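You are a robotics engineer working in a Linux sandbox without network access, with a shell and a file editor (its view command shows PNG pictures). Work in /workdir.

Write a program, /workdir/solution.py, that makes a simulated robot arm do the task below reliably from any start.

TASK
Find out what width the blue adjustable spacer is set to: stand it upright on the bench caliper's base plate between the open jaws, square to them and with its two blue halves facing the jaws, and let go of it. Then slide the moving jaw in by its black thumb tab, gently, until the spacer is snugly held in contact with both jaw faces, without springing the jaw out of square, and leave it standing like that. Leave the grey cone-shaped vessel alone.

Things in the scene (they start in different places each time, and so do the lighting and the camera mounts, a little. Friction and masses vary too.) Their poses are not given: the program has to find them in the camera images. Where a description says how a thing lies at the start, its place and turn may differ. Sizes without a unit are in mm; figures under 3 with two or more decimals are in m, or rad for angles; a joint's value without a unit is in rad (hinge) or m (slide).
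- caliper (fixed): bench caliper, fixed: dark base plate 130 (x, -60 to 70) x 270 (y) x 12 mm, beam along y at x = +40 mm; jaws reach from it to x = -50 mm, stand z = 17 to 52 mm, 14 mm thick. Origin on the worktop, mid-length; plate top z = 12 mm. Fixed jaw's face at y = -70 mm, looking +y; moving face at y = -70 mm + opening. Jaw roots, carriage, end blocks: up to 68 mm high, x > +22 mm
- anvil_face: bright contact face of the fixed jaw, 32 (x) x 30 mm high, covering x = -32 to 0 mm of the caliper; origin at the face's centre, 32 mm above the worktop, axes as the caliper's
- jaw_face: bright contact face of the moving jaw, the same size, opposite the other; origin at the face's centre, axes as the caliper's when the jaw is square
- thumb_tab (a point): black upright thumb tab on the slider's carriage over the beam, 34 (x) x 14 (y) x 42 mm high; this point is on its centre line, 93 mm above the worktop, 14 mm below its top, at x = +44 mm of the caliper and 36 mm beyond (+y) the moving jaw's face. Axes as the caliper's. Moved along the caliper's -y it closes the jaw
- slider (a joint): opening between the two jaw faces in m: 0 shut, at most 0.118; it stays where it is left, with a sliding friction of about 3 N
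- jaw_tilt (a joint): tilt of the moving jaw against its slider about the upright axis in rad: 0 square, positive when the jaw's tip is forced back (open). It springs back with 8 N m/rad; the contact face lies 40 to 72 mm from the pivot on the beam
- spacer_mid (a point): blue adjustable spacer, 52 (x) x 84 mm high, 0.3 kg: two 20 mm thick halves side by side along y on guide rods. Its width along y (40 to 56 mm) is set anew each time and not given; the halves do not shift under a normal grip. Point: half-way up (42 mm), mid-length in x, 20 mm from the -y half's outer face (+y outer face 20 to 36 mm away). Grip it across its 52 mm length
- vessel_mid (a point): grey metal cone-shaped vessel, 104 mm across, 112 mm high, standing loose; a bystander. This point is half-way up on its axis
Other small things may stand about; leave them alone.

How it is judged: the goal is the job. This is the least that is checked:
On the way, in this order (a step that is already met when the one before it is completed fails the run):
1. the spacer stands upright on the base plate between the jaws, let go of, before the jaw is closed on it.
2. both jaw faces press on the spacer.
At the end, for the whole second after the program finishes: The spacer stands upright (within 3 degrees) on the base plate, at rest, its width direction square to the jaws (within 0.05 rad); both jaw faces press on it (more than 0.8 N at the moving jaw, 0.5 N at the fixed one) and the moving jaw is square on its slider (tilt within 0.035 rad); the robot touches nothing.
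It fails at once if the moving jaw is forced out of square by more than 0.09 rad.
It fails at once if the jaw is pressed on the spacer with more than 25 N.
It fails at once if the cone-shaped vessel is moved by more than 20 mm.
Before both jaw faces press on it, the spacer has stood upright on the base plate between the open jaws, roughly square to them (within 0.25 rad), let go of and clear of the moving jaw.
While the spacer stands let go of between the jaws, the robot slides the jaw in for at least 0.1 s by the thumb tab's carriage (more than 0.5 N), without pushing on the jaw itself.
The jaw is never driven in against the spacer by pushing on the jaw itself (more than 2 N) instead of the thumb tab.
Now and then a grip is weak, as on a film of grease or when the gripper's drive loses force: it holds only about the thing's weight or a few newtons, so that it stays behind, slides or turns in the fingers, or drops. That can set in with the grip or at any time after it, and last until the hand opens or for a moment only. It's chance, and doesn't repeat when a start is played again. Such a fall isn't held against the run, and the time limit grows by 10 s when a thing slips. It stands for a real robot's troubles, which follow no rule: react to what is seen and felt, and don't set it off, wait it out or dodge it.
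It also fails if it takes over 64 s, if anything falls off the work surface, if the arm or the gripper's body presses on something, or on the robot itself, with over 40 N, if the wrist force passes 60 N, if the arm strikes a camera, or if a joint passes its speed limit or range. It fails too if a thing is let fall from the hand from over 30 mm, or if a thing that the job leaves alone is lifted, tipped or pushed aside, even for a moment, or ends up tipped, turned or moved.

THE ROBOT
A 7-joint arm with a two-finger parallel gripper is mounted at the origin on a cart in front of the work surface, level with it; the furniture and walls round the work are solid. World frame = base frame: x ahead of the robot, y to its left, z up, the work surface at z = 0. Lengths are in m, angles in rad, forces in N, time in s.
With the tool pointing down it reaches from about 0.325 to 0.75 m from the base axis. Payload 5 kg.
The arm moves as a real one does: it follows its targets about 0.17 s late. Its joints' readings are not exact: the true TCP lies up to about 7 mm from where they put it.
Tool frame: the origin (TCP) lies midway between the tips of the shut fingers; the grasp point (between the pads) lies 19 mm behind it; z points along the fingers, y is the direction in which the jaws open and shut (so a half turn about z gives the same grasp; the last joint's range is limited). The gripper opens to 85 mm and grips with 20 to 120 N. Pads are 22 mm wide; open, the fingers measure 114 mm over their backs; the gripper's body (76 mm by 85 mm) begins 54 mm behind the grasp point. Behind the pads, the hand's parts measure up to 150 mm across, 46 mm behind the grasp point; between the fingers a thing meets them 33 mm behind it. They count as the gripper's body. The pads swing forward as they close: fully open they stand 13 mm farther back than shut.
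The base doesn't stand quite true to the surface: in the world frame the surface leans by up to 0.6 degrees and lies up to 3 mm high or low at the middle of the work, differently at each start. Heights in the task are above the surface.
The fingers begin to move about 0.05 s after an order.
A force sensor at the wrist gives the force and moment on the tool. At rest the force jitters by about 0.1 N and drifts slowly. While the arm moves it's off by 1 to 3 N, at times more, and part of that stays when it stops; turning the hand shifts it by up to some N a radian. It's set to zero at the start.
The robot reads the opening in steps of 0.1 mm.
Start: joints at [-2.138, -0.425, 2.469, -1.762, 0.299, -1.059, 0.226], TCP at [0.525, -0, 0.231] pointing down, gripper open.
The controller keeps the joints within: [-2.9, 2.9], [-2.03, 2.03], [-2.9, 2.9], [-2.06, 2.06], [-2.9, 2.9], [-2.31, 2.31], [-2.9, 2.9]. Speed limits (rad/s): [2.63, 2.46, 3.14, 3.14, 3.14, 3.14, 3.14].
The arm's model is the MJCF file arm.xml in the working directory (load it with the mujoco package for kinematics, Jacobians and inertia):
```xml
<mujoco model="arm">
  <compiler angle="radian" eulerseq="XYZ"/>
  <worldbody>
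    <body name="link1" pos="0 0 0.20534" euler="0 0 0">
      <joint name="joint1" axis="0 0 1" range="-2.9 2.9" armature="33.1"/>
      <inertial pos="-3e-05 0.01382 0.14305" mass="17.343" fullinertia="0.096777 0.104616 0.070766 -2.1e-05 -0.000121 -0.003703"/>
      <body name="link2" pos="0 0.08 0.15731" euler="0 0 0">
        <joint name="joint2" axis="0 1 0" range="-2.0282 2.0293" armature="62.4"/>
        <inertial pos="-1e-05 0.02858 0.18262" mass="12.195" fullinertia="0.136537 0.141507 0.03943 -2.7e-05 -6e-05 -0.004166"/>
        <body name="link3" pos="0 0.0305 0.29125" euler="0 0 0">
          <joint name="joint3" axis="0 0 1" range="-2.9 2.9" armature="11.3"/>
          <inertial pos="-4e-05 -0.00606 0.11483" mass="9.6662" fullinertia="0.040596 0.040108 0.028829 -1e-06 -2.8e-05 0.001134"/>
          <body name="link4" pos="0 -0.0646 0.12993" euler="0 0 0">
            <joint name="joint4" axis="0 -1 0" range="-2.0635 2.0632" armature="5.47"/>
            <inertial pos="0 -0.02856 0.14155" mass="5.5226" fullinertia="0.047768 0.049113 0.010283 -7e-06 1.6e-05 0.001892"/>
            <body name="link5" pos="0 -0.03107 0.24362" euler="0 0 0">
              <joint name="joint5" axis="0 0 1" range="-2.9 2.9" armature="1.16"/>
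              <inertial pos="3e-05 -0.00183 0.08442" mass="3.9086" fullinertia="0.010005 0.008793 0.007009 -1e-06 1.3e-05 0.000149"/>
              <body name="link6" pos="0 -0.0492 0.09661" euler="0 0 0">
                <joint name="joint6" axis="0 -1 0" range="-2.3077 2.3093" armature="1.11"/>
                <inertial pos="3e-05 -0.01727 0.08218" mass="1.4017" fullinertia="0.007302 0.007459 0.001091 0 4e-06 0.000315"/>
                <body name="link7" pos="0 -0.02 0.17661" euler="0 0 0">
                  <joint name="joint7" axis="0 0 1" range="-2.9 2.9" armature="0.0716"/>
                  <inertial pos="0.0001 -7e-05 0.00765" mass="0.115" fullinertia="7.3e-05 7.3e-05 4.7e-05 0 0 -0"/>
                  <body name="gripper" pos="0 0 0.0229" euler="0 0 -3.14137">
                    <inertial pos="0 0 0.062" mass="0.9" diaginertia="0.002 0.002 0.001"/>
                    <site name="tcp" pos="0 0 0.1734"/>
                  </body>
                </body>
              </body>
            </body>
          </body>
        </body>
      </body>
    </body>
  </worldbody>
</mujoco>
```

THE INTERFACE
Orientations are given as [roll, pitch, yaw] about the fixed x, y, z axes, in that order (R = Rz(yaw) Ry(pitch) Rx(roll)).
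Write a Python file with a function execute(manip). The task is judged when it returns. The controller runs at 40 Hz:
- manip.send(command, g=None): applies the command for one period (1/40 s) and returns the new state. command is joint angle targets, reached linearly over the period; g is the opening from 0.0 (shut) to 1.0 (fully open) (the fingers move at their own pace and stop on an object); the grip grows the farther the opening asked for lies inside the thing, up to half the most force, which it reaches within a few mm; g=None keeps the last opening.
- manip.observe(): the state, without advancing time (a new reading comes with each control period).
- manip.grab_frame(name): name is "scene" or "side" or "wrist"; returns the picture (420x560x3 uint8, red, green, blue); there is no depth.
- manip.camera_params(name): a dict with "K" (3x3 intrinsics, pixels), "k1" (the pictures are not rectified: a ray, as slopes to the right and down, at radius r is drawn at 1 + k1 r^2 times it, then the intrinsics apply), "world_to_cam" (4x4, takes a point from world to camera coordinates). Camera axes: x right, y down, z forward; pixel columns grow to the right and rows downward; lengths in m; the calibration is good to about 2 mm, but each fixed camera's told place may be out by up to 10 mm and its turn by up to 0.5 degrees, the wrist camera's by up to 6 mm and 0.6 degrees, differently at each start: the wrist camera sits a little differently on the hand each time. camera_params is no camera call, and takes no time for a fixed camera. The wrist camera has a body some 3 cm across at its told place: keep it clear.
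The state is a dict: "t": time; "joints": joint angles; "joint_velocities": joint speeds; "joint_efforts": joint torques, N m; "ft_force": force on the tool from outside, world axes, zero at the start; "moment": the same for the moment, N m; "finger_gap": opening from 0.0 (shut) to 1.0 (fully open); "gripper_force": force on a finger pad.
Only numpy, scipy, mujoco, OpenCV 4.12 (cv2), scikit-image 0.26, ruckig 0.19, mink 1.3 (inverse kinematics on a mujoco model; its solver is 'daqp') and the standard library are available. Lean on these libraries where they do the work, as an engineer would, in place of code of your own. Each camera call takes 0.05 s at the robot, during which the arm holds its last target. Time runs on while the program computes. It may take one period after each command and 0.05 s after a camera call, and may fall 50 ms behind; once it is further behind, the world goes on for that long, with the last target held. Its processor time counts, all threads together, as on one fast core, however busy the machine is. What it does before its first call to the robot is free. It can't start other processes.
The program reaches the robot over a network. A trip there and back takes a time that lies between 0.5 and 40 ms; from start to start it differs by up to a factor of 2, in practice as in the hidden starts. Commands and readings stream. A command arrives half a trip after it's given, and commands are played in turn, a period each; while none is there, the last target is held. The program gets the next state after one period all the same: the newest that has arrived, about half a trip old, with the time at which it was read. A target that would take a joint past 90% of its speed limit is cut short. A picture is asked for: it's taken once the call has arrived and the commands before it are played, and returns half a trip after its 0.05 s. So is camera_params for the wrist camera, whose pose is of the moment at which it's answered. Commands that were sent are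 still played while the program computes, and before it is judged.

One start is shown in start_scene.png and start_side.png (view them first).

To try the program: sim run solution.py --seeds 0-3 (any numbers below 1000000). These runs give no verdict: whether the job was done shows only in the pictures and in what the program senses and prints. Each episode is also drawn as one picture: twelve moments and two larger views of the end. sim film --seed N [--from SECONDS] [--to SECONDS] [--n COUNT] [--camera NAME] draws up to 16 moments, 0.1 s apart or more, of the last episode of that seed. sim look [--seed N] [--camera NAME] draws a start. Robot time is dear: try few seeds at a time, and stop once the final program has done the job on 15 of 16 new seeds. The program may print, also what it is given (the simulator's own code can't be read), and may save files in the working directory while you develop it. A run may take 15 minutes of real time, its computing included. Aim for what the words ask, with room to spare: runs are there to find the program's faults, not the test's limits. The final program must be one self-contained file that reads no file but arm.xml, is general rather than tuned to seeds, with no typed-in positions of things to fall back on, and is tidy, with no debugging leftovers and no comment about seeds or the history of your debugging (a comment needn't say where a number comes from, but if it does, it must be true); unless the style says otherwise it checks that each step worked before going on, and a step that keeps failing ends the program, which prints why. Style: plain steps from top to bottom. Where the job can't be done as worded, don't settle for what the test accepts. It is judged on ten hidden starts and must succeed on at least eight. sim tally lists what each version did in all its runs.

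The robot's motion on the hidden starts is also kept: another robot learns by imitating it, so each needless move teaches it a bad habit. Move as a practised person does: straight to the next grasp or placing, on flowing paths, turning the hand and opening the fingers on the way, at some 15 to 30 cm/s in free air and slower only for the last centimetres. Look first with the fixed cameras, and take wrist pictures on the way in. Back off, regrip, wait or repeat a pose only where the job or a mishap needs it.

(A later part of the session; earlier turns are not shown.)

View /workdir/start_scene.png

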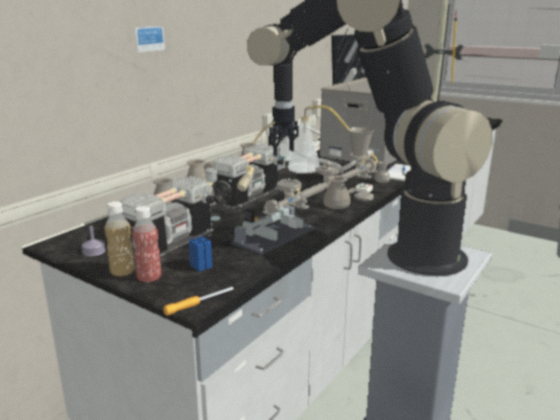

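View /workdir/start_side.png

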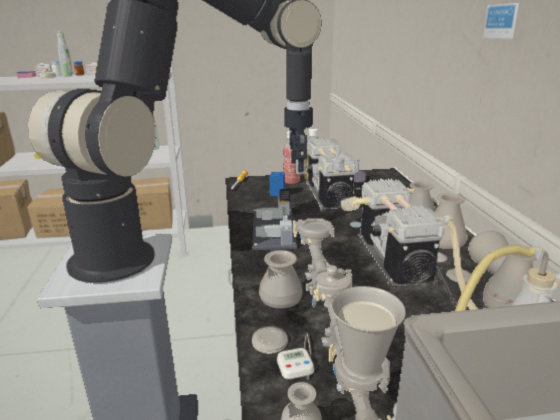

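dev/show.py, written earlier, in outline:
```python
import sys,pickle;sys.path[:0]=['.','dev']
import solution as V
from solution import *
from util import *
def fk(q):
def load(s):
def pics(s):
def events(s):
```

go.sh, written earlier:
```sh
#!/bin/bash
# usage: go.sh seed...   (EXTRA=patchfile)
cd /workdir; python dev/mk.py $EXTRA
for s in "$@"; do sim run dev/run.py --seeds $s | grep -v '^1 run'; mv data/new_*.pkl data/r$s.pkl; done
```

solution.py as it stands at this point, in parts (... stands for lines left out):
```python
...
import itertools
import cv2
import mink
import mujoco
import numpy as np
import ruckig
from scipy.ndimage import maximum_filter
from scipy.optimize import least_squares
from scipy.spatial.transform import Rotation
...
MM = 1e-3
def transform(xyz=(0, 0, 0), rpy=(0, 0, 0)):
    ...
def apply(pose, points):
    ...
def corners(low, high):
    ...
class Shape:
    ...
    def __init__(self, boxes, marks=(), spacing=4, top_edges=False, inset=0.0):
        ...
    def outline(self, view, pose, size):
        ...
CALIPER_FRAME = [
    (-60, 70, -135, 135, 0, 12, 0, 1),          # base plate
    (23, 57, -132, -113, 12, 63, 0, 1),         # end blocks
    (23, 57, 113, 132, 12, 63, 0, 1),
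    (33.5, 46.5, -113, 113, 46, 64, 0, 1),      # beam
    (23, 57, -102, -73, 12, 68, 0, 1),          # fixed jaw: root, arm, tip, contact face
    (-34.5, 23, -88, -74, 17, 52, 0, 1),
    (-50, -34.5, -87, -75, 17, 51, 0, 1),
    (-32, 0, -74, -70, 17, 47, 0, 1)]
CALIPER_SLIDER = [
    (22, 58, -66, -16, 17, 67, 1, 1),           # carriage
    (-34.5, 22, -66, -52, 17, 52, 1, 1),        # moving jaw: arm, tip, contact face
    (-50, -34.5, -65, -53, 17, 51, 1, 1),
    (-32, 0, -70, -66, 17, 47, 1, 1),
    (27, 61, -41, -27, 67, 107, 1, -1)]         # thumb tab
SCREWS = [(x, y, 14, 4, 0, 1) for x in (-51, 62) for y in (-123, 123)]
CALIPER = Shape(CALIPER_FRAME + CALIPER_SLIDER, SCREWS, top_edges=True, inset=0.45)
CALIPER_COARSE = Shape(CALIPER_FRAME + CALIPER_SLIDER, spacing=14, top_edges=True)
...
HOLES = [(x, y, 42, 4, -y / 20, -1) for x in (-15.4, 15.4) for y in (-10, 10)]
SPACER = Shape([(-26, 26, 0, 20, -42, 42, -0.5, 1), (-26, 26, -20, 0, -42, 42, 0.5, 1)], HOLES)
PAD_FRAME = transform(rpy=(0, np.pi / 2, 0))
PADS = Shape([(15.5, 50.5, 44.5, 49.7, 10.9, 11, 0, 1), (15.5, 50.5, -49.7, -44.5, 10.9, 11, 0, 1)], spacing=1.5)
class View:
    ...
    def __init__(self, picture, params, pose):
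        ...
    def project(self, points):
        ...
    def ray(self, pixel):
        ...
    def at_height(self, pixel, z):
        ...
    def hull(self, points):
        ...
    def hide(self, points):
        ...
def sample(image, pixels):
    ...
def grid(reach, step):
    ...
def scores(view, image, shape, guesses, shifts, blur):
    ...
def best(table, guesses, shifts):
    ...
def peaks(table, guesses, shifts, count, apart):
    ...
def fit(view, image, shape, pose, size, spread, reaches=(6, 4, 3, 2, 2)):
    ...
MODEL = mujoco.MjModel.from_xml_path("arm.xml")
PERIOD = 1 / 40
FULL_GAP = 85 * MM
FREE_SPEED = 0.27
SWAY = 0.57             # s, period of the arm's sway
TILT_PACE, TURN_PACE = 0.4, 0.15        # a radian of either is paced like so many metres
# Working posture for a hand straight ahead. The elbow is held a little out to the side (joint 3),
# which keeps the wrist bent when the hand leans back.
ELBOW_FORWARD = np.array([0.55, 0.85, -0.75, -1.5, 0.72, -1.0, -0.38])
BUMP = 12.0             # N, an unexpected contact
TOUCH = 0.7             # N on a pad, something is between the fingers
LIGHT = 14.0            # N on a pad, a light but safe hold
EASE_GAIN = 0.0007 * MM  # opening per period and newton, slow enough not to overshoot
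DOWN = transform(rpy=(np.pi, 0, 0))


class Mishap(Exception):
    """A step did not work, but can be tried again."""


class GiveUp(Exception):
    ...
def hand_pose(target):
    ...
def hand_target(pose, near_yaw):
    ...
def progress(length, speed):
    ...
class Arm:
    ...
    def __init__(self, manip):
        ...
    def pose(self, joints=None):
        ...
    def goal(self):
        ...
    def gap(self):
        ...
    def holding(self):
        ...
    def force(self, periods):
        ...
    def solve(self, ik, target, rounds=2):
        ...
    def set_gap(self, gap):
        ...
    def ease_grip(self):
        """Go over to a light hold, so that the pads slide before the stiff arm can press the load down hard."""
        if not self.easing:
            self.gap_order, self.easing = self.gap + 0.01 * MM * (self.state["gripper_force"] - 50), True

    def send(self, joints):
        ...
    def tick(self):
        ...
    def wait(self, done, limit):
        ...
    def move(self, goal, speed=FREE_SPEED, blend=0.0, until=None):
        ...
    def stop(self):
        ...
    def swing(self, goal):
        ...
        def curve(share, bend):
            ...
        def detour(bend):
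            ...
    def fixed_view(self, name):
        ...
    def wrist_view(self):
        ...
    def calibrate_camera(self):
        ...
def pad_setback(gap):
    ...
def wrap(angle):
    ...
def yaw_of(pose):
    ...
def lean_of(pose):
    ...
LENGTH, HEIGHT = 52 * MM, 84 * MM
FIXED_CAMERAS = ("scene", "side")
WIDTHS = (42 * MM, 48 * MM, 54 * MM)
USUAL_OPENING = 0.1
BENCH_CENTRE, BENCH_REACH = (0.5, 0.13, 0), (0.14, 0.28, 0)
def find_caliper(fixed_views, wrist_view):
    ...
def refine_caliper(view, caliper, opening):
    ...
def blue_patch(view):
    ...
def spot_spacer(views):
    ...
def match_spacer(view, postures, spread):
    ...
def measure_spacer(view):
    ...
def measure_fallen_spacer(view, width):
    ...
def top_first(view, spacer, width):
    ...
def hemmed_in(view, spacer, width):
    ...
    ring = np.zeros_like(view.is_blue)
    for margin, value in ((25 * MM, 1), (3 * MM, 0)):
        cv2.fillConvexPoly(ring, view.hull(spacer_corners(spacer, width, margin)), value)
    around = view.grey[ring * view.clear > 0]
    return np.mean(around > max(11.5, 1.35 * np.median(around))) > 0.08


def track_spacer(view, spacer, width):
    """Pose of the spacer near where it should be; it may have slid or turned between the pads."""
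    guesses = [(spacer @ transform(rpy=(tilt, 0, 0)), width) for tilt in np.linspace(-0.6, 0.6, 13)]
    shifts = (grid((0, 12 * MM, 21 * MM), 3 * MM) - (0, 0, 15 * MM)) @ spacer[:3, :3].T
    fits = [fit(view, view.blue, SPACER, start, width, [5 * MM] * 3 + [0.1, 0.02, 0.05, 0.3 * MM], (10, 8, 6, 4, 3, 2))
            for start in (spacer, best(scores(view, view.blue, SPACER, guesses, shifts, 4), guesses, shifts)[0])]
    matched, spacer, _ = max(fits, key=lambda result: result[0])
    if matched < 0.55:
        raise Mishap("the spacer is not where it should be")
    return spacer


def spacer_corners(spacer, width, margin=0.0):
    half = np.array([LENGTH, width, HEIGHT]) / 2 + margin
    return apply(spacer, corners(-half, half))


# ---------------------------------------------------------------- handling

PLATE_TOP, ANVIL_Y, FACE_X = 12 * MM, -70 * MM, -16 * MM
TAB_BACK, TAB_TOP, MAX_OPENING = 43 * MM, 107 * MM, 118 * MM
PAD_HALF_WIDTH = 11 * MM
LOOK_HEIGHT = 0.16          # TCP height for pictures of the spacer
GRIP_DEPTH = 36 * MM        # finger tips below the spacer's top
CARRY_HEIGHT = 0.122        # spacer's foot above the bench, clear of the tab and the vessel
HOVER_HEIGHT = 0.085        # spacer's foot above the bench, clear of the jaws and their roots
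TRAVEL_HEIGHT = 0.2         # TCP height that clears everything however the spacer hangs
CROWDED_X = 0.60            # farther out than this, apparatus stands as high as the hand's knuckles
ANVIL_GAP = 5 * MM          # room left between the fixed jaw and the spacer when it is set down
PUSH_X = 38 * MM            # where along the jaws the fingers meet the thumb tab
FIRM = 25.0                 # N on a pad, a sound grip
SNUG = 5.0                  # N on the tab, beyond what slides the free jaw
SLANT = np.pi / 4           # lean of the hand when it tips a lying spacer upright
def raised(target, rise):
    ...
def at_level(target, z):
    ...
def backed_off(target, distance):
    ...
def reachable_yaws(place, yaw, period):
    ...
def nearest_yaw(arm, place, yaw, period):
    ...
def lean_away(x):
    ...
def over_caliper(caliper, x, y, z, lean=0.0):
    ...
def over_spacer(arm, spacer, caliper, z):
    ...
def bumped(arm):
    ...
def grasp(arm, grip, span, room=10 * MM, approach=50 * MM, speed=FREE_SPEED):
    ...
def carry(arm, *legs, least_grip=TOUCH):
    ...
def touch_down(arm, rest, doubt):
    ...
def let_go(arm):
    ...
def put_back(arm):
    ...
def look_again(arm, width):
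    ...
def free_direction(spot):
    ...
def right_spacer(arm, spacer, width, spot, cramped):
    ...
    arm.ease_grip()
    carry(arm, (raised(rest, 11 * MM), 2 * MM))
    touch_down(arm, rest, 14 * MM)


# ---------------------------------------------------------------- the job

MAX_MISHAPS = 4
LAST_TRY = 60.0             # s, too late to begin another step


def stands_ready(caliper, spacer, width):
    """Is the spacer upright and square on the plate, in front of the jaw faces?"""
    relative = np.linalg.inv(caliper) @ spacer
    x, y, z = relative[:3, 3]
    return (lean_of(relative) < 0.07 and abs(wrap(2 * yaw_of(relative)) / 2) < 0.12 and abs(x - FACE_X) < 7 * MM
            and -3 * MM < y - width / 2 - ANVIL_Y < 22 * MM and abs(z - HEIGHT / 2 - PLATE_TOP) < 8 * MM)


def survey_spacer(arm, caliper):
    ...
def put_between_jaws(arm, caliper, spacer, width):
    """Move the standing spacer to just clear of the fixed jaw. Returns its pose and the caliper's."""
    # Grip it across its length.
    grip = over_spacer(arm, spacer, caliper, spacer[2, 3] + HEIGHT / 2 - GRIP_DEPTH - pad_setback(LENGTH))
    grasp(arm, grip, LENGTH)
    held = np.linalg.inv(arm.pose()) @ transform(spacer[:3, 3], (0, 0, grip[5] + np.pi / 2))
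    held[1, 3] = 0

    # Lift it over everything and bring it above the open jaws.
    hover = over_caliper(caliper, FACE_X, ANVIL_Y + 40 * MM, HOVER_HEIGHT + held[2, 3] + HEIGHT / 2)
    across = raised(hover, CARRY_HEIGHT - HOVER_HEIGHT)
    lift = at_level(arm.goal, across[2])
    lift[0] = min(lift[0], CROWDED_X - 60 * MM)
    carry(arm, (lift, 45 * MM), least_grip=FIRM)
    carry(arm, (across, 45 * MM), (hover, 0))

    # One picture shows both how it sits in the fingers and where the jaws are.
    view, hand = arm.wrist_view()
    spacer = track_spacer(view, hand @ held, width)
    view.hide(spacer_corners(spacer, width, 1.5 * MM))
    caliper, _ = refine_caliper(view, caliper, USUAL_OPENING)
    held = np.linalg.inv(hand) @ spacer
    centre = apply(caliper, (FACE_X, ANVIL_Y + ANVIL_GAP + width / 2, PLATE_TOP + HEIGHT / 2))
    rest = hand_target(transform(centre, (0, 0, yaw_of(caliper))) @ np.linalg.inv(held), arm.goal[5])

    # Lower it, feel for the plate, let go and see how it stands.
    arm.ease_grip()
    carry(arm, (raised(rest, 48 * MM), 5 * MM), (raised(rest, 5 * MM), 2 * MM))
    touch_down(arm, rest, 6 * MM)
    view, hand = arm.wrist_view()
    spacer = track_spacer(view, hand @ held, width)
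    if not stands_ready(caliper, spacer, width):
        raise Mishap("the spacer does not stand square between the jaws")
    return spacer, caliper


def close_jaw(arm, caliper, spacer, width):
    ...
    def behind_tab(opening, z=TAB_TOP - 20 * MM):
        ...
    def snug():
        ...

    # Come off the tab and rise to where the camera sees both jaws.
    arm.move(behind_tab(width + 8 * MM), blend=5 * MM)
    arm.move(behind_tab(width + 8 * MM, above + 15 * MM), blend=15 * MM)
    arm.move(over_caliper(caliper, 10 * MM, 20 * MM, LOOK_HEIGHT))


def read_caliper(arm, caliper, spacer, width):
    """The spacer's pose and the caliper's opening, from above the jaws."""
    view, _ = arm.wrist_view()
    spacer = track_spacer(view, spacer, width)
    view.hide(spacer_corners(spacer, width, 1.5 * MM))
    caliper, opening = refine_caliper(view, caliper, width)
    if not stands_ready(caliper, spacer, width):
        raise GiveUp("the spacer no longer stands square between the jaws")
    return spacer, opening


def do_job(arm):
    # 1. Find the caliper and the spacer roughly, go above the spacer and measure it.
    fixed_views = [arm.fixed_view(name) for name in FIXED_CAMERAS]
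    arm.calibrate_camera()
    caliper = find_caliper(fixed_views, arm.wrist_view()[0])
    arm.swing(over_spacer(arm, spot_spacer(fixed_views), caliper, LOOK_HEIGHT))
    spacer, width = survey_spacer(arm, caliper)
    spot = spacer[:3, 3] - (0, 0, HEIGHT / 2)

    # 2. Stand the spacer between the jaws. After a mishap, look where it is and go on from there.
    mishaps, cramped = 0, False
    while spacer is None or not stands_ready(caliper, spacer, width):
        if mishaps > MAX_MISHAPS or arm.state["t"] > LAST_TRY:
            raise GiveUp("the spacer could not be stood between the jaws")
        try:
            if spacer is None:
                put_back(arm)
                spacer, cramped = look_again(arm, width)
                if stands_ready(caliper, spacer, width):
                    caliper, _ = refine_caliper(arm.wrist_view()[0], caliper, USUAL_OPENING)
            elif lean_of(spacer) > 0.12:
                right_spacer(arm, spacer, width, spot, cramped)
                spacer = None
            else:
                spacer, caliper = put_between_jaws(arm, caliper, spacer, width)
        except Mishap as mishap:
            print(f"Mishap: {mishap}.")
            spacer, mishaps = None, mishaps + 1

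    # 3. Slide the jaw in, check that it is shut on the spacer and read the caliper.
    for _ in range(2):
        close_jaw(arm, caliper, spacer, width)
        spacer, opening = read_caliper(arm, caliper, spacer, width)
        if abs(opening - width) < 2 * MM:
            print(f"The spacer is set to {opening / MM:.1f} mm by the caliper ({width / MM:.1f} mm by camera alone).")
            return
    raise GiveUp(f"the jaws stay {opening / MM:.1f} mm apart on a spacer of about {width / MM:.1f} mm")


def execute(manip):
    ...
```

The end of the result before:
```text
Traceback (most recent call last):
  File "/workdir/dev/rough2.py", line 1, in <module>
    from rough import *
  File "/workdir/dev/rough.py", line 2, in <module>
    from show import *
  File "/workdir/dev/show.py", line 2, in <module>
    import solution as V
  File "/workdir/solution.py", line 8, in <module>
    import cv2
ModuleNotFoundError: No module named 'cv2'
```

```bash
cd /workdir && python dev/rough2.py
```

```text
0 448 239 -8 -0.28: 1.74 | 460 234 8 -0.28: 1.26 | 443 239 -8 -0.24: 1.23 | 444 221 -6 -0.28: 1.21 t 1.57
1 524 232 -2 0.12: 1.81 | 528 184 -4 0.12: 1.28 | 518 245 -8 0.16: 1.17 | 526 200 -2 0.12: 1.12 t 1.69
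2 452 165 -8 -0.24: 2.09 | 457 180 -8 -0.24: 1.35 | 462 200 -8 -0.24: 1.17 | 450 174 -8 -0.28: 1.00 t 1.71
10 454 152 6 -0.20: 2.29 | 452 145 6 -0.20: 1.33 | 450 168 -8 -0.20: 1.28 | 420 162 8 -0.28: 1.11 t 1.63
13 476 204 -8 -0.16: 2.09 | 470 176 -8 -0.16: 1.28 | 486 201 6 -0.20: 1.22 | 462 208 0 -0.12: 0.99 t 1.76
14 556 164 -6 0.12: 1.77 | 558 151 -2 0.08: 1.16 | 552 203 -4 0.12: 1.13 | 534 160 6 0.12: 0.93 t 1.39
29 504 281 -8 -0.16: 1.64 | 500 250 -8 -0.16: 1.13 | 518 273 6 -0.20: 1.09 | 496 232 -8 -0.12: 1.06 t 1.28
36 452 34 2 -0.08: 2.01 | 452 58 -8 -0.12: 1.22 | 444 5 -8 -0.12: 1.05 | 436 35 0 -0.04: 0.88 t 1.26
41 422 238 -8 0.08: 1.65 | 424 223 -8 0.08: 1.43 | 424 239 -8 0.08: 1.39 | 434 239 8 0.04: 0.98 t 1.37
50 418 260 -8 0.16: 1.95 | 410 260 -8 0.20: 1.31 | 422 236 -8 0.16: 1.27 | 426 211 -8 0.16: 1.13 t 1.36
57 524 279 -8 -0.16: 1.57 | 520 246 -8 -0.16: 1.12 | 516 226 -2 -0.12: 1.11 | 531 268 8 -0.20: 0.86 t 1.49
59 522 316 -8 -0.12: 1.27 | 531 316 -8 -0.20: 1.00 | 522 284 8 -0.16: 0.91 | 516 334 0 -0.04: 0.84 t 1.57
100 488 190 2 -0.28: 1.63 | 486 191 -4 -0.28: 1.45 | 476 164 -8 -0.24: 1.41 | 486 156 -2 -0.28: 0.87 t 1.53
104 470 266 -6 -0.24: 1.48 | 462 270 -8 -0.20: 1.15 | 470 255 2 -0.20: 1.03 | 459 224 -8 -0.20: 0.96 t 1.41
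105 480 281 -2 -0.08: 1.57 | 476 249 -8 -0.08: 1.28 | 506 281 -6 -0.08: 1.13 | 506 232 -8 -0.04: 0.98 t 1.34
106 448 215 -2 -0.08: 1.86 | 442 187 -8 -0.08: 1.48 | 442 184 -8 -0.08: 1.45 | 436 184 -8 -0.12: 1.06 t 1.42
107 468 281 -8 0.04: 1.73 | 462 281 -8 0.08: 1.29 | 470 228 -8 0.04: 1.10 | 470 246 -8 0.04: 1.07 t 1.45
108 427 236 -8 -0.12: 1.91 | 422 194 -6 -0.12: 1.39 | 429 248 -6 -0.12: 1.23 | 424 236 -8 -0.04: 1.05 t 1.52
109 520 277 -6 -0.12: 1.71 | 514 280 -8 -0.12: 1.17 | 524 284 -8 -0.16: 1.11 | 521 300 -8 -0.12: 0.91 t 1.61
110 433 192 -8 -0.04: 2.15 | 435 202 -8 -0.08: 1.30 | 433 175 -8 -0.04: 1.28 | 431 156 -8 -0.08: 1.12 t 1.29
111 550 234 0 0.00: 1.99 | 547 239 -8 0.00: 1.48 | 550 223 4 0.00: 1.20 | 566 236 -6 0.00: 1.05 t 1.79
112 487 210 -8 -0.28: 1.98 | 476 176 -8 -0.28: 1.29 | 498 206 8 -0.28: 1.16 | 486 173 8 -0.32: 0.84 t 1.41
113 522 249 -8 0.00: 1.95 | 524 236 -2 -0.04: 1.32 | 522 200 -6 0.00: 1.27 | 531 241 8 -0.12: 1.17 t 1.48
0 ['1.6/0.66/1', '1.7/0.66/1', '1.6/0.66/1', '1.6/0.68/1', '1.6/0.66/1'] t 0.33
0 ['2.3/0.67/1', '2.1/0.67/1', '2.3/0.67/1', '2.3/0.67/1', '2.1/0.67/1'] t 0.30
2 ['0.1/0.76/1', '0.0/0.77/1', '0.0/0.76/1', '0.0/0.76/1', '0.1/0.76/1'] t 0.32
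2 ['0.1/0.74/1', '0.1/0.73/1', '0.1/0.73/1', '0.1/0.73/1', '0.1/0.73/1'] t 0.30
3 ['0.1/0.70/1', '0.0/0.70/1', '0.0/0.70/1', '0.0/0.70/1', '0.0/0.70/1'] t 0.31
3 ['0.5/0.70/1', '0.6/0.70/1', '0.5/0.70/1', '0.5/0.70/1', '0.5/0.70/1'] t 0.30
10 ['0.0/0.66/1', '0.0/0.66/1', '0.1/0.65/1', '0.0/0.66/1', '0.0/0.66/1'] t 0.29
10 ['0.1/0.73/1', '0.1/0.73/1', '0.0/0.73/1', '0.1/0.74/1', '0.1/0.74/1'] t 0.31
14 ['0.0/0.65/1', '0.0/0.65/1', '0.0/0.65/1', '0.0/0.65/1', '0.0/0.65/1'] t 0.30
14 ['0.1/0.81/1', '0.1/0.81/1', '0.1/0.81/1', '0.1/0.81/1', '0.1/0.81/1'] t 0.51
16 ['0.0/0.71/1', '0.0/0.73/1', '0.0/0.72/1', '0.1/0.71/1', '0.0/0.71/1'] t 0.51
16 ['0.2/0.79/1', '0.2/0.79/1', '0.2/0.78/1', '0.2/0.79/1', '0.2/0.79/1'] t 0.29
59 ['1.3/0.73/1', '1.3/0.72/1', '1.2/0.72/1', '1.3/0.72/1', '1.2/0.72/1'] t 0.45
59 ['1.8/0.80/1', '1.7/0.80/1', '1.8/0.79/1', '1.8/0.79/1', '1.8/0.80/1'] t 0.33
62 ['0.1/0.73/1', '0.1/0.73/1', '0.1/0.73/1', '0.0/0.73/1', '0.1/0.73/1'] t 0.34
62 ['0.1/0.83/1', '0.1/0.83/1', '0.1/0.83/1', '0.1/0.83/1', '0.1/0.83/1'] t 0.31
70 ['0.0/0.70/1', '0.1/0.70/1', '0.0/0.70/1', '0.0/0.70/1', '0.0/0.70/1'] t 0.29
70 ['0.1/0.72/1', '0.2/0.73/1', '0.1/0.72/1', '0.1/0.72/1', '0.1/0.72/1'] t 0.33
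71 ['0.0/0.70/1', '0.0/0.70/1', '0.1/0.71/1', '0.0/0.70/1', '0.1/0.70/1'] t 0.45
71 ['0.1/0.79/1', '0.1/0.78/1', '0.1/0.78/1', '0.1/0.79/1', '0.1/0.78/1'] t 0.32
103 ['0.0/0.77/1', '0.0/0.77/1', '0.0/0.77/1', '0.0/0.77/1', '0.0/0.77/1'] t 0.31
103 ['0.1/0.75/1', '0.1/0.75/1', '0.2/0.76/1', '0.1/0.75/1', '0.1/0.75/1'] t 0.34
```

```bash
cd /workdir && python - <<'E'
s=open('solution.py').read()
def R(a,b):
    global s
    assert s.count(a)==1,(a,s.count(a)); s=s.replace(a,b)
R('''arm.state["t"] > LAST_TRY:
''','''arm.state["t"] > LAST_TRY:
            put_back(arm)
''')
R("MAX_MISHAPS = 4","MAX_MISHAPS = 3")
R('''EASE_GAIN = 0.0007 * MM  # opening per period and newton, slow enough not to overshoot
''','''EASE_GAIN = 7e-7        # m of opening per period and newton, slow enough not to overshoot
''')
R('''            self.gap_order, self.easing = self.gap + 0.01 * MM * (self.state["gripper_force"] - 50), True
''','''            # Start from the order that just keeps most of the present force; `send` does the rest.
            self.gap_order, self.easing = self.gap + 0.01 * MM * (self.state["gripper_force"] - 50), True
''')
open('solution.py','w').write(s)
E
dev/go.sh 100 103; python dev/summ.py 100 103; python - <<'E'
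import sys;sys.path[:0]=['.','dev']
from show import *
for s in (100,103):
    log=load(s)[0];G=np.array([l[1] for l in log])*85;GF=np.array([l[2]['gripper_force'] for l in log]);gap=np.array([l[2]['finger_gap'] for l in log])*85
    for i in np.flatnonzero((np.diff(G)>5)&(G[1:]<58)&(GF[:-1]>25)): print(s,'gap %.1f F %.0f order %.2f'%(gap[i],GF[i],G[i+1]),GF[i+1:i+110:4].round(),gap[i+12].round(1))
E
```

```text
seed 100: ran (20.42 s, 0.78 s of it while the program computed)
  peaks (forces smoothed over 0.04 s; joint_speed as a share of its limit): {'wrist_N': 11.75, 'joint_speed': 0.65}
  printed:
    The spacer is set to 49.8 mm by the caliper (49.7 mm by camera alone).
seed 100 drawn, picture: /workdir/pics/film_58_100.png
seed 103: ran (20.15 s, 0.59 s of it while the program computed)
  peaks (forces smoothed over 0.04 s; joint_speed as a share of its limit): {'wrist_N': 11.94, 'joint_speed': 0.64}
  printed:
    The spacer is set to 44.3 mm by the caliper (43.6 mm by camera alone).
seed 103 drawn, picture: /workdir/pics/film_59_103.png
100 T 19.0 pickF 5 lightF 15-18 downF 10 placed [0.2 5.2 1. ] -0.005 final [-3.4  1.8 -3.2] -0.009 open0 109 slide 3.2 peak 9.7 q [100.  87.  74.  90.  74.  77.]
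103 T 18.7 pickF 4 lightF 14-16 downF 15 placed [-0.1  4.9  1.4] 0.002 final [-1.3  0.7 -3.4] -0.008 open0 106 slide 3.4 peak 9.0 q [100.  84.  71.  95.  70.  76.]
100 gap 51.1 F 63 order 51.23 [63. 40. 25. 22. 21. 20. 19. 18. 17. 17. 16. 16. 16. 15. 15. 15. 15. 15. 15. 14. 14. 14. 14. 14. 14. 15.  0.  0.] 51.5
103 gap 51.1 F 69 order 51.28 [69. 40. 22. 20. 19. 18. 17. 16. 16. 15. 15. 15. 15. 15. 14. 14. 14. 14. 14. 14. 14. 14. 14. 14. 15.  0.  0.  0.] 51.5
```

```bash
cd /workdir && awk 'length>120{print FNR}' solution.py; md5sum solution.py; sim run solution.py --seeds 200-203
```

```text
b2b44756e63f8f108aef2338abc242a9  solution.py
seed 200: ran (20.83 s, 1.08 s of it while the program computed)
  peaks (forces smoothed over 0.04 s; joint_speed as a share of its limit): {'wrist_N': 12.38, 'joint_speed': 0.7}
  printed:
    The spacer is set to 49.8 mm by the caliper (49.2 mm by camera alone).
seed 201: ran (20.46 s, 0.95 s of it while the program computed)
  peaks (forces smoothed over 0.04 s; joint_speed as a share of its limit): {'wrist_N': 9.45, 'joint_speed': 0.77}
  printed:
    Stopped: the spacer no longer stands square between the jaws.
seed 202: ran (22.64 s, 1.02 s of it while the program computed)
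  peaks (forces smoothed over 0.04 s; joint_speed as a share of its limit): {'wrist_N': 12.32, 'joint_speed': 0.66}
  printed:
    The spacer is set to 48.0 mm by the caliper (48.0 mm by camera alone).
seed 203: ran (21.51 s, 0.96 s of it while the program computed)
  peaks (forces smoothed over 0.04 s; joint_speed as a share of its limit): {'wrist_N': 9.5, 'joint_speed': 0.64}
  printed:
    The spacer is set to 53.1 mm by the caliper (53.0 mm by camera alone).
seed 200 drawn, picture: /workdir/pics/film_63_200.png
seed 201 drawn, picture: /workdir/pics/film_63_201.png
seed 202 drawn, picture: /workdir/pics/film_63_202.png
seed 203 drawn, picture: /workdir/pics/film_63_203.png
4 run
```

View /workdir/pics/film_63_201.png

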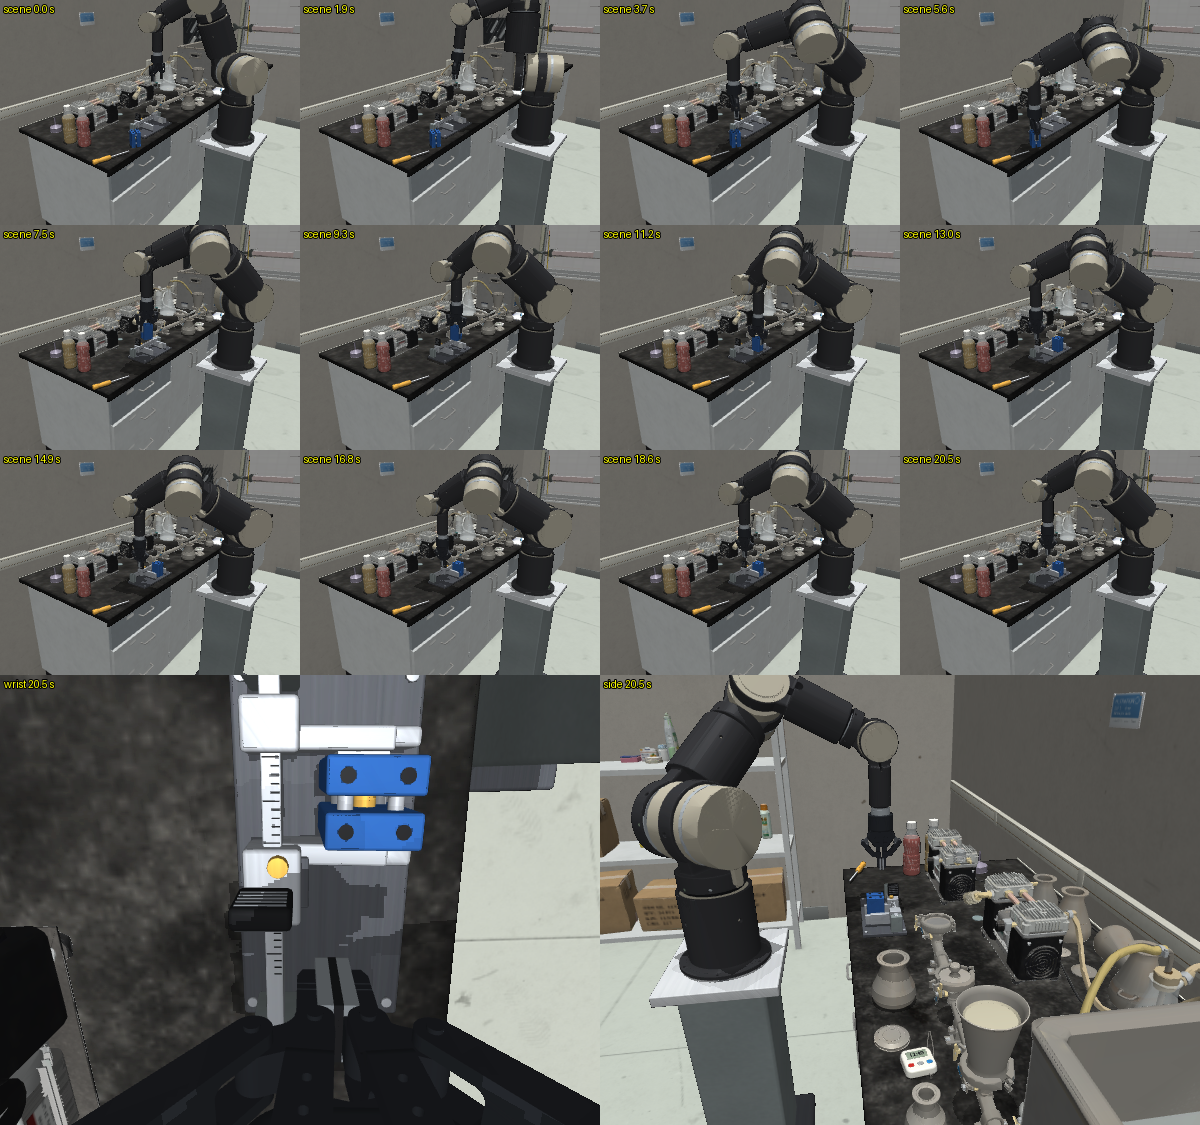

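```bash
cd /workdir && dev/go.sh 201; python dev/summ.py 201; python dev/show.py 201
```

View /workdir/a.png

```text
seed 201: ran (19.87 s, 0.44 s of it while the program computed)
  peaks (forces smoothed over 0.04 s; joint_speed as a share of its limit): {'wrist_N': 8.83, 'joint_speed': 0.77}
  printed:
    The spacer is set to 49.3 mm by the caliper (48.9 mm by camera alone).
seed 201 drawn, picture: /workdir/pics/film_64_201.png
201 T 18.5 pickF 4 lightF 15-17 downF 11 placed [-0.1  4.8  1.8] -0.004 final [-1.5  0.7 -3.7] -0.007 open0 104 slide 3.4 peak 9.4 q [100.  81.  69.  87.  70.  70.]
      fit PADS 0.85;
find_caliper    0.22-0.51 [441.0 188.5 0.0|0.000 0.000 0.000]
spot_spacer     0.51-0.56 [382.2 406.0 43.8|0.000 0.000 2.443]      fit SPACER 1.00;      fit SPACER 1.00;      fit SPACER 1.00;      fit SPACER 1.00;
measure_spacer  3.49-3.49 [377.7 409.3 32.8|-0.006 0.002 2.526] 0.0489
grasp           3.49-5.27       fit SPACER 0.81;      fit SPACER 0.81;
track_spacer    8.37-8.37 [423.9 159.8 130.3|-0.014 0.002 -0.006]      fit CALIPER 0.70;
refine_caliper  8.37-8.42 [435.6 186.5 -8.7|0.002 0.000 -0.027] 0.0980
touch_down      9.77-10.97       fit SPACER 0.69;      fit SPACER 0.69;
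track_spacer    11.02-11.02 [418.5 146.1 47.0|0.009 -0.003 -0.030]
put_between_jaws 3.49-11.02 [418.5 146.1 47.0|0.009 -0.003 -0.030] [435.6 186.5 -8.7|0.002 0.000 -0.027]
close_jaw       11.02-18.39       fit SPACER 0.86;      fit SPACER 0.87;
track_spacer    18.52-18.52 [416.7 141.5 42.2|0.008 -0.007 -0.035]      fit CALIPER 0.70;
refine_caliper  18.52-18.57 [435.3 186.0 -8.0|0.003 0.002 -0.028] 0.0493
```

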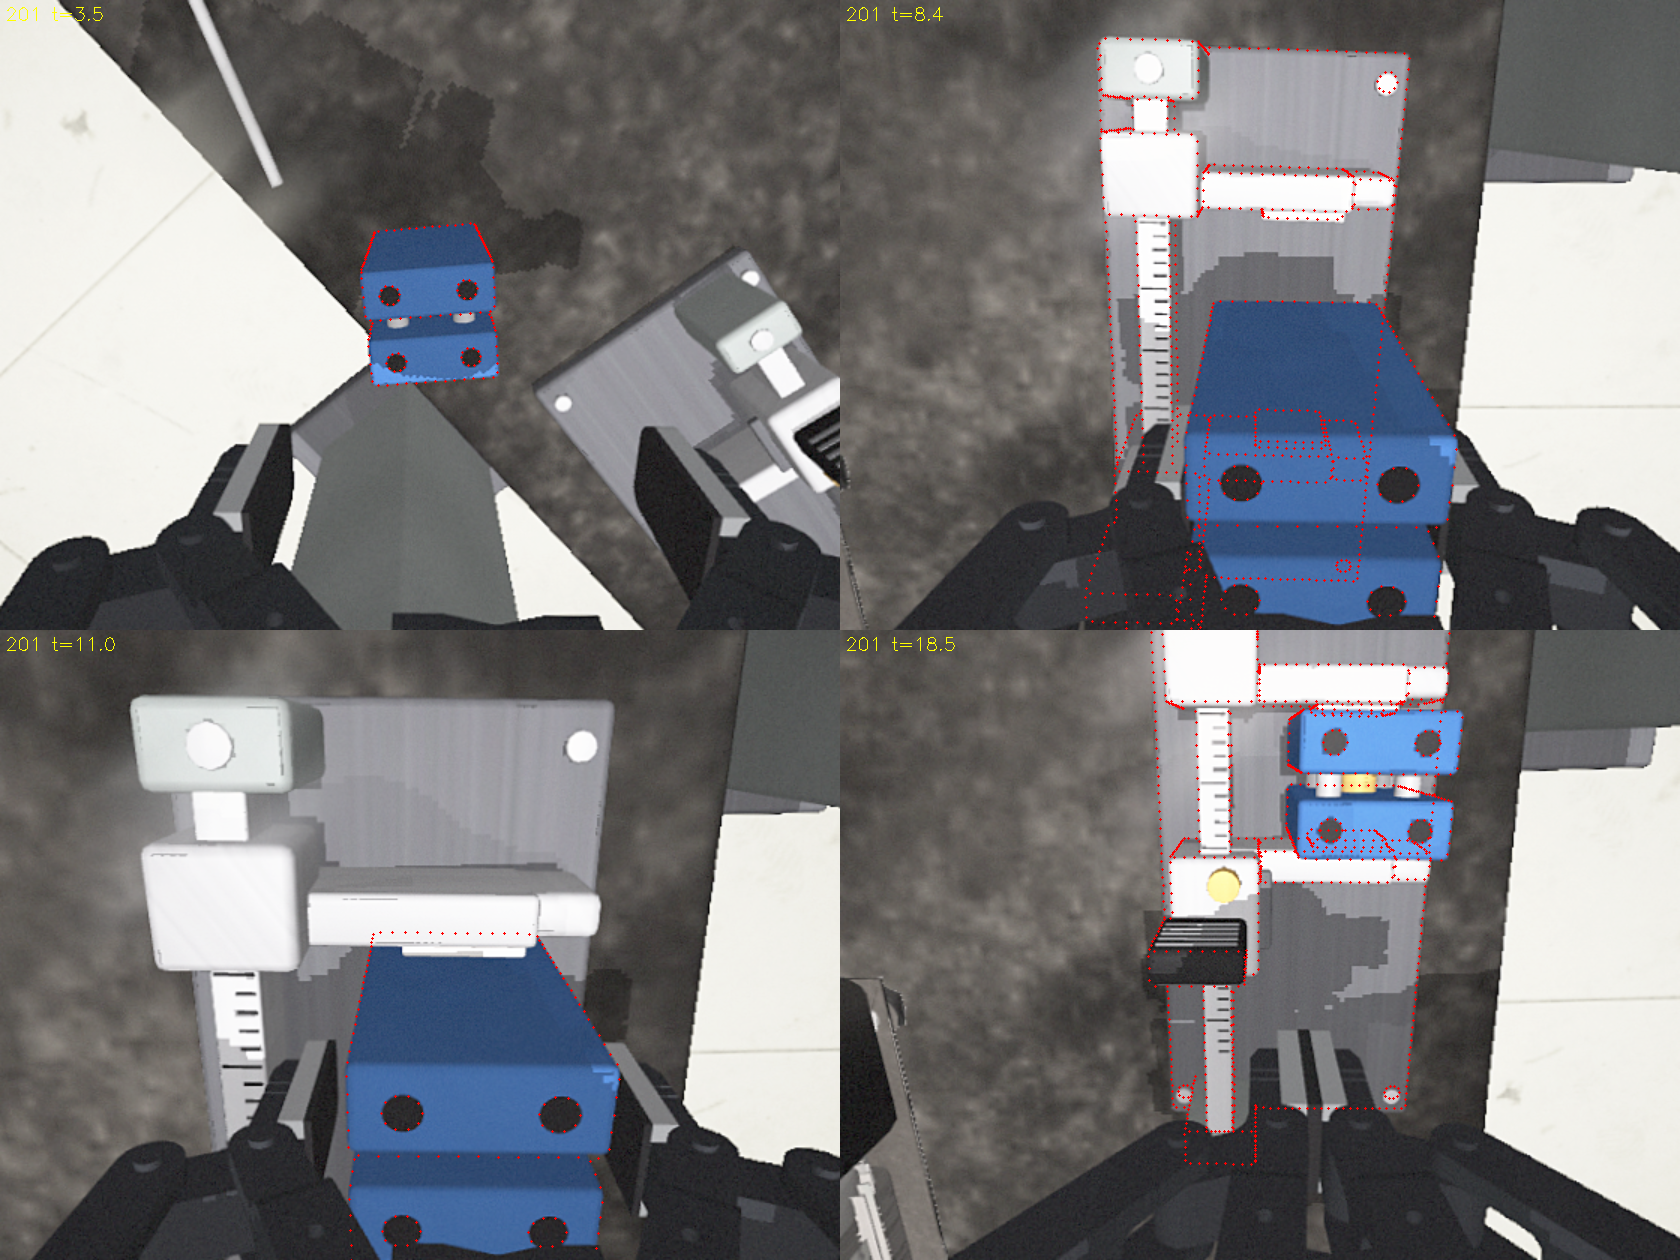

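```bash
cd /workdir && cat > dev/stab.py <<'E'
import sys;sys.path[:0]=['.','dev']
from show import *
import solution as S_
np.set_printoptions(precision=2)
rng=np.random.default_rng(0);f=S_.fit
for s in (201,2,3,10,14,16,62,70,71,100,103):
    log,fr,ev=load(s);sp=[e for e in ev if e[0]=='fit' and e[4]=='SPACER'];fi=sorted({e[2] for e in sp})[-3:]
    b=lambda i:max((e for e in sp if e[2]==i),key=lambda e:e[5][0]);out=[]
    for n,i in enumerate(fi):
        e=b(i);P,w=e[5][1:];G=b(fi[1])[5][1] if n==2 else P;D=[];D0=[]
        for k in range(25):
            im=np.clip(fr[i][1]+rng.normal(0,1.5,fr[i][1].shape),0,255).astype(np.uint8);v=View(im,WP,e[3]);st=fr[i][2];hand=fk(st['joints']);gap=st['finger_gap']*.085;half,tip=gap/2,-pad_setback(gap)
            for side in (-1,1):
                for wide,inner,outer,front in ((13,-1,10,2),(15,3,22,-6),(22,-6,50,-42)):
                    v.hide(apply(hand,corners((-wide*MM,side*(half+inner*MM),-0.09),(wide*MM,side*(half+outer*MM),tip+front*MM))))
            Q=[];S_.fit=lambda *a,**k:(r:=f(*a,**k),Q.append(r))[0]
            R=np.linalg.inv(P)@track_spacer(v,G@transform(rng.normal(0,.001,3)),w);D.append([*abs(R[:3,3])*1000,lean_of(R)*100])
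        out.append(str(np.max(D,0).round(1)))
    print(s,*out)
E
python dev/stab.py
```

```text
201 [0.  0.  0.1 0. ] [0.  0.1 0.1 0.2] [2.4 1.9 0.4 7.8]
2 [0.  0.1 0.1 0. ] [0.  0.1 0.1 0.1] [0.3 2.3 0.5 5.9]
3 [0.  0.1 0.1 0.1] [0.1 0.1 0.1 0.2] [0.1 0.  0.7 0.2]
10 [0.  0.  0.1 0.1] [0.  0.1 0.1 0.2] [1.5 1.4 0.7 5.5]
14 [0.  0.  0.  0.1] [0.  0.1 0.1 0.2] [0.1 0.  0.4 0.1]
16 [0.  0.1 0.1 0.1] [0.  0.1 0.1 0.2] [0.1 2.5 0.4 6.2]
62 [0.  0.  0.1 0.1] [0.  0.  0.1 0.1] [0.1 0.1 0.3 0.1]
70 [0.  0.1 0.1 0.1] [0.  0.1 0.  0.1] [2.3 1.  0.7 6.5]
71 [0.  0.1 0.1 0.1] [0.  0.1 0.1 0.3] [2.7 2.7 0.9 9.4]
100 [0.  0.  0.1 0.1] [0.  0.  0.  0.1] [0.1 1.4 0.3 3.3]
103 [0.1 0.3 1.  0.4] [0.  0.1 0.1 0.2] [0.4 2.1 0.9 5.1]
```

```bash
cd /workdir && python - <<'E'
s=open('solution.py').read()
a=s.index("def track_spacer(");b=s.index("def spacer_corners(")
s=s[:a]+'''def track_spacer(view, spacer, width):
    """Pose of the spacer: where it should be, unless it has clearly slid or turned between the pads."""
    guesses = [(spacer @ transform(rpy=(tilt, 0, 0)), width) for tilt in np.linspace(-0.6, 0.6, 13)]
    shifts = (grid((0, 12 * MM, 21 * MM), 3 * MM) - (0, 0, 15 * MM)) @ spacer[:3, :3].T
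    expected, slipped = (
        fit(view, view.blue, SPACER, start, width, [5 * MM] * 3 + [0.1, 0.02, 0.05, 0.3 * MM], (10, 8, 6, 4, 3, 2))
        for start in (spacer, best(scores(view, view.blue, SPACER, guesses, shifts, 4), guesses, shifts)[0]))
    matched, spacer, _ = slipped if slipped[0] > expected[0] + 0.08 else expected
    if matched < 0.55:
        raise Mishap("the spacer is not where it should be")
    return spacer


'''+s[b:]
open('solution.py','w').write(s)
E
python dev/stab.py
```

```text
201 [0.  0.  0.1 0. ] [0.  0.1 0.1 0.1] [2.4 1.9 0.4 7.8]
2 [0.  0.  0.1 0. ] [0.  0.1 0.1 0.1] [0.3 2.3 0.5 5.9]
3 [0.  0.1 0.1 0.1] [0.1 0.1 0.1 0.2] [0.1 0.  0.7 0.2]
10 [0.  0.  0.1 0.1] [0.  0.1 0.1 0.1] [1.5 1.4 0.7 5.5]
14 [0.  0.  0.  0.1] [0.  0.1 0.  0.2] [0.1 0.  0.4 0.1]
16 [0.  0.1 0.1 0.1] [0.  0.  0.1 0.1] [0.1 2.5 0.4 6.2]
62 [0.  0.  0.  0.1] [0.  0.  0.1 0.1] [0.1 0.1 0.3 0.1]
70 [0.  0.1 0.1 0.1] [0.  0.1 0.  0.1] [2.3 1.  0.3 6.5]
71 [0.  0.1 0.1 0.1] [0.  0.1 0.1 0.3] [1.3 2.7 0.6 7.1]
100 [0.  0.  0.1 0.1] [0.  0.  0.  0.1] [0.1 1.5 0.2 3.7]
103 [0.1 0.3 1.  0.4] [0.  0.  0.1 0.1] [0.4 2.1 0.9 5.1]
```

```bash
cd /workdir && python - <<'E'
s=open('solution.py').read()
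def R(a,b):
    global s
    assert s.count(a)==1,(a,s.count(a)); s=s.replace(a,b)
R("def read_caliper(arm, caliper, spacer, width):","def read_caliper(arm, caliper, width):")
R("    spacer = track_spacer(view, spacer, width)\n","    spacer = track_spacer(view, between_jaws(caliper, width, 0), width)\n")
R("read_caliper(arm, caliper, spacer, width)","read_caliper(arm, caliper, width)")
R('''    centre = apply(caliper, (FACE_X, ANVIL_Y + ANVIL_GAP + width / 2, PLATE_TOP + HEIGHT / 2))
    rest = hand_target(transform(centre, (0, 0, yaw_of(caliper))) @ np.linalg.inv(held), arm.goal[5])
''','''    rest = hand_target(between_jaws(caliper, width, ANVIL_GAP) @ np.linalg.inv(held), arm.goal[5])
''')
R('''def stands_ready(''','''def between_jaws(caliper, width, gap):
    """Pose of the spacer standing square on the plate, `gap` from the fixed jaw."""
    centre = apply(caliper, (FACE_X, ANVIL_Y + gap + width / 2, PLATE_TOP + HEIGHT / 2))
    return transform(centre, (0, 0, yaw_of(caliper)))


def stands_ready(''')
open('solution.py','w').write(s)
s=open('dev/stab.py').read()
s=s.replace("G=b(fi[1])[5][1] if n==2 else P;","G=between_jaws([e for e in ev if e[0]=='fit' and e[4]=='CALIPER'][-2][5][1],w,0) if n==2 else P;P=P@transform(rpy=(0,0,0));").replace("lean_of(R)*100","lean_of(P@R)*100").replace("        e=b(i);","        if n<2: continue\n        e=b(i);")
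open('dev/stab.py','w').write(s)
E
python dev/stab.py
```

```text
201 [2.4 1.8 0.3 7.8]
2 [0.  0.  0.1 1. ]
3 [0.1 0.  0.4 2. ]
10 [1.5 1.4 0.6 5.9]
14 [0.1 0.1 0.4 1.6]
16 [0.1 0.  0.5 0.5]
62 [0.1 0.  0.3 1.2]
70 [2.3 1.  0.3 5.2]
71 [0.1 0.1 0.4 1. ]
100 [0.  0.5 0.4 6.7]
103 [0.1 0.1 0.1 1. ]
```

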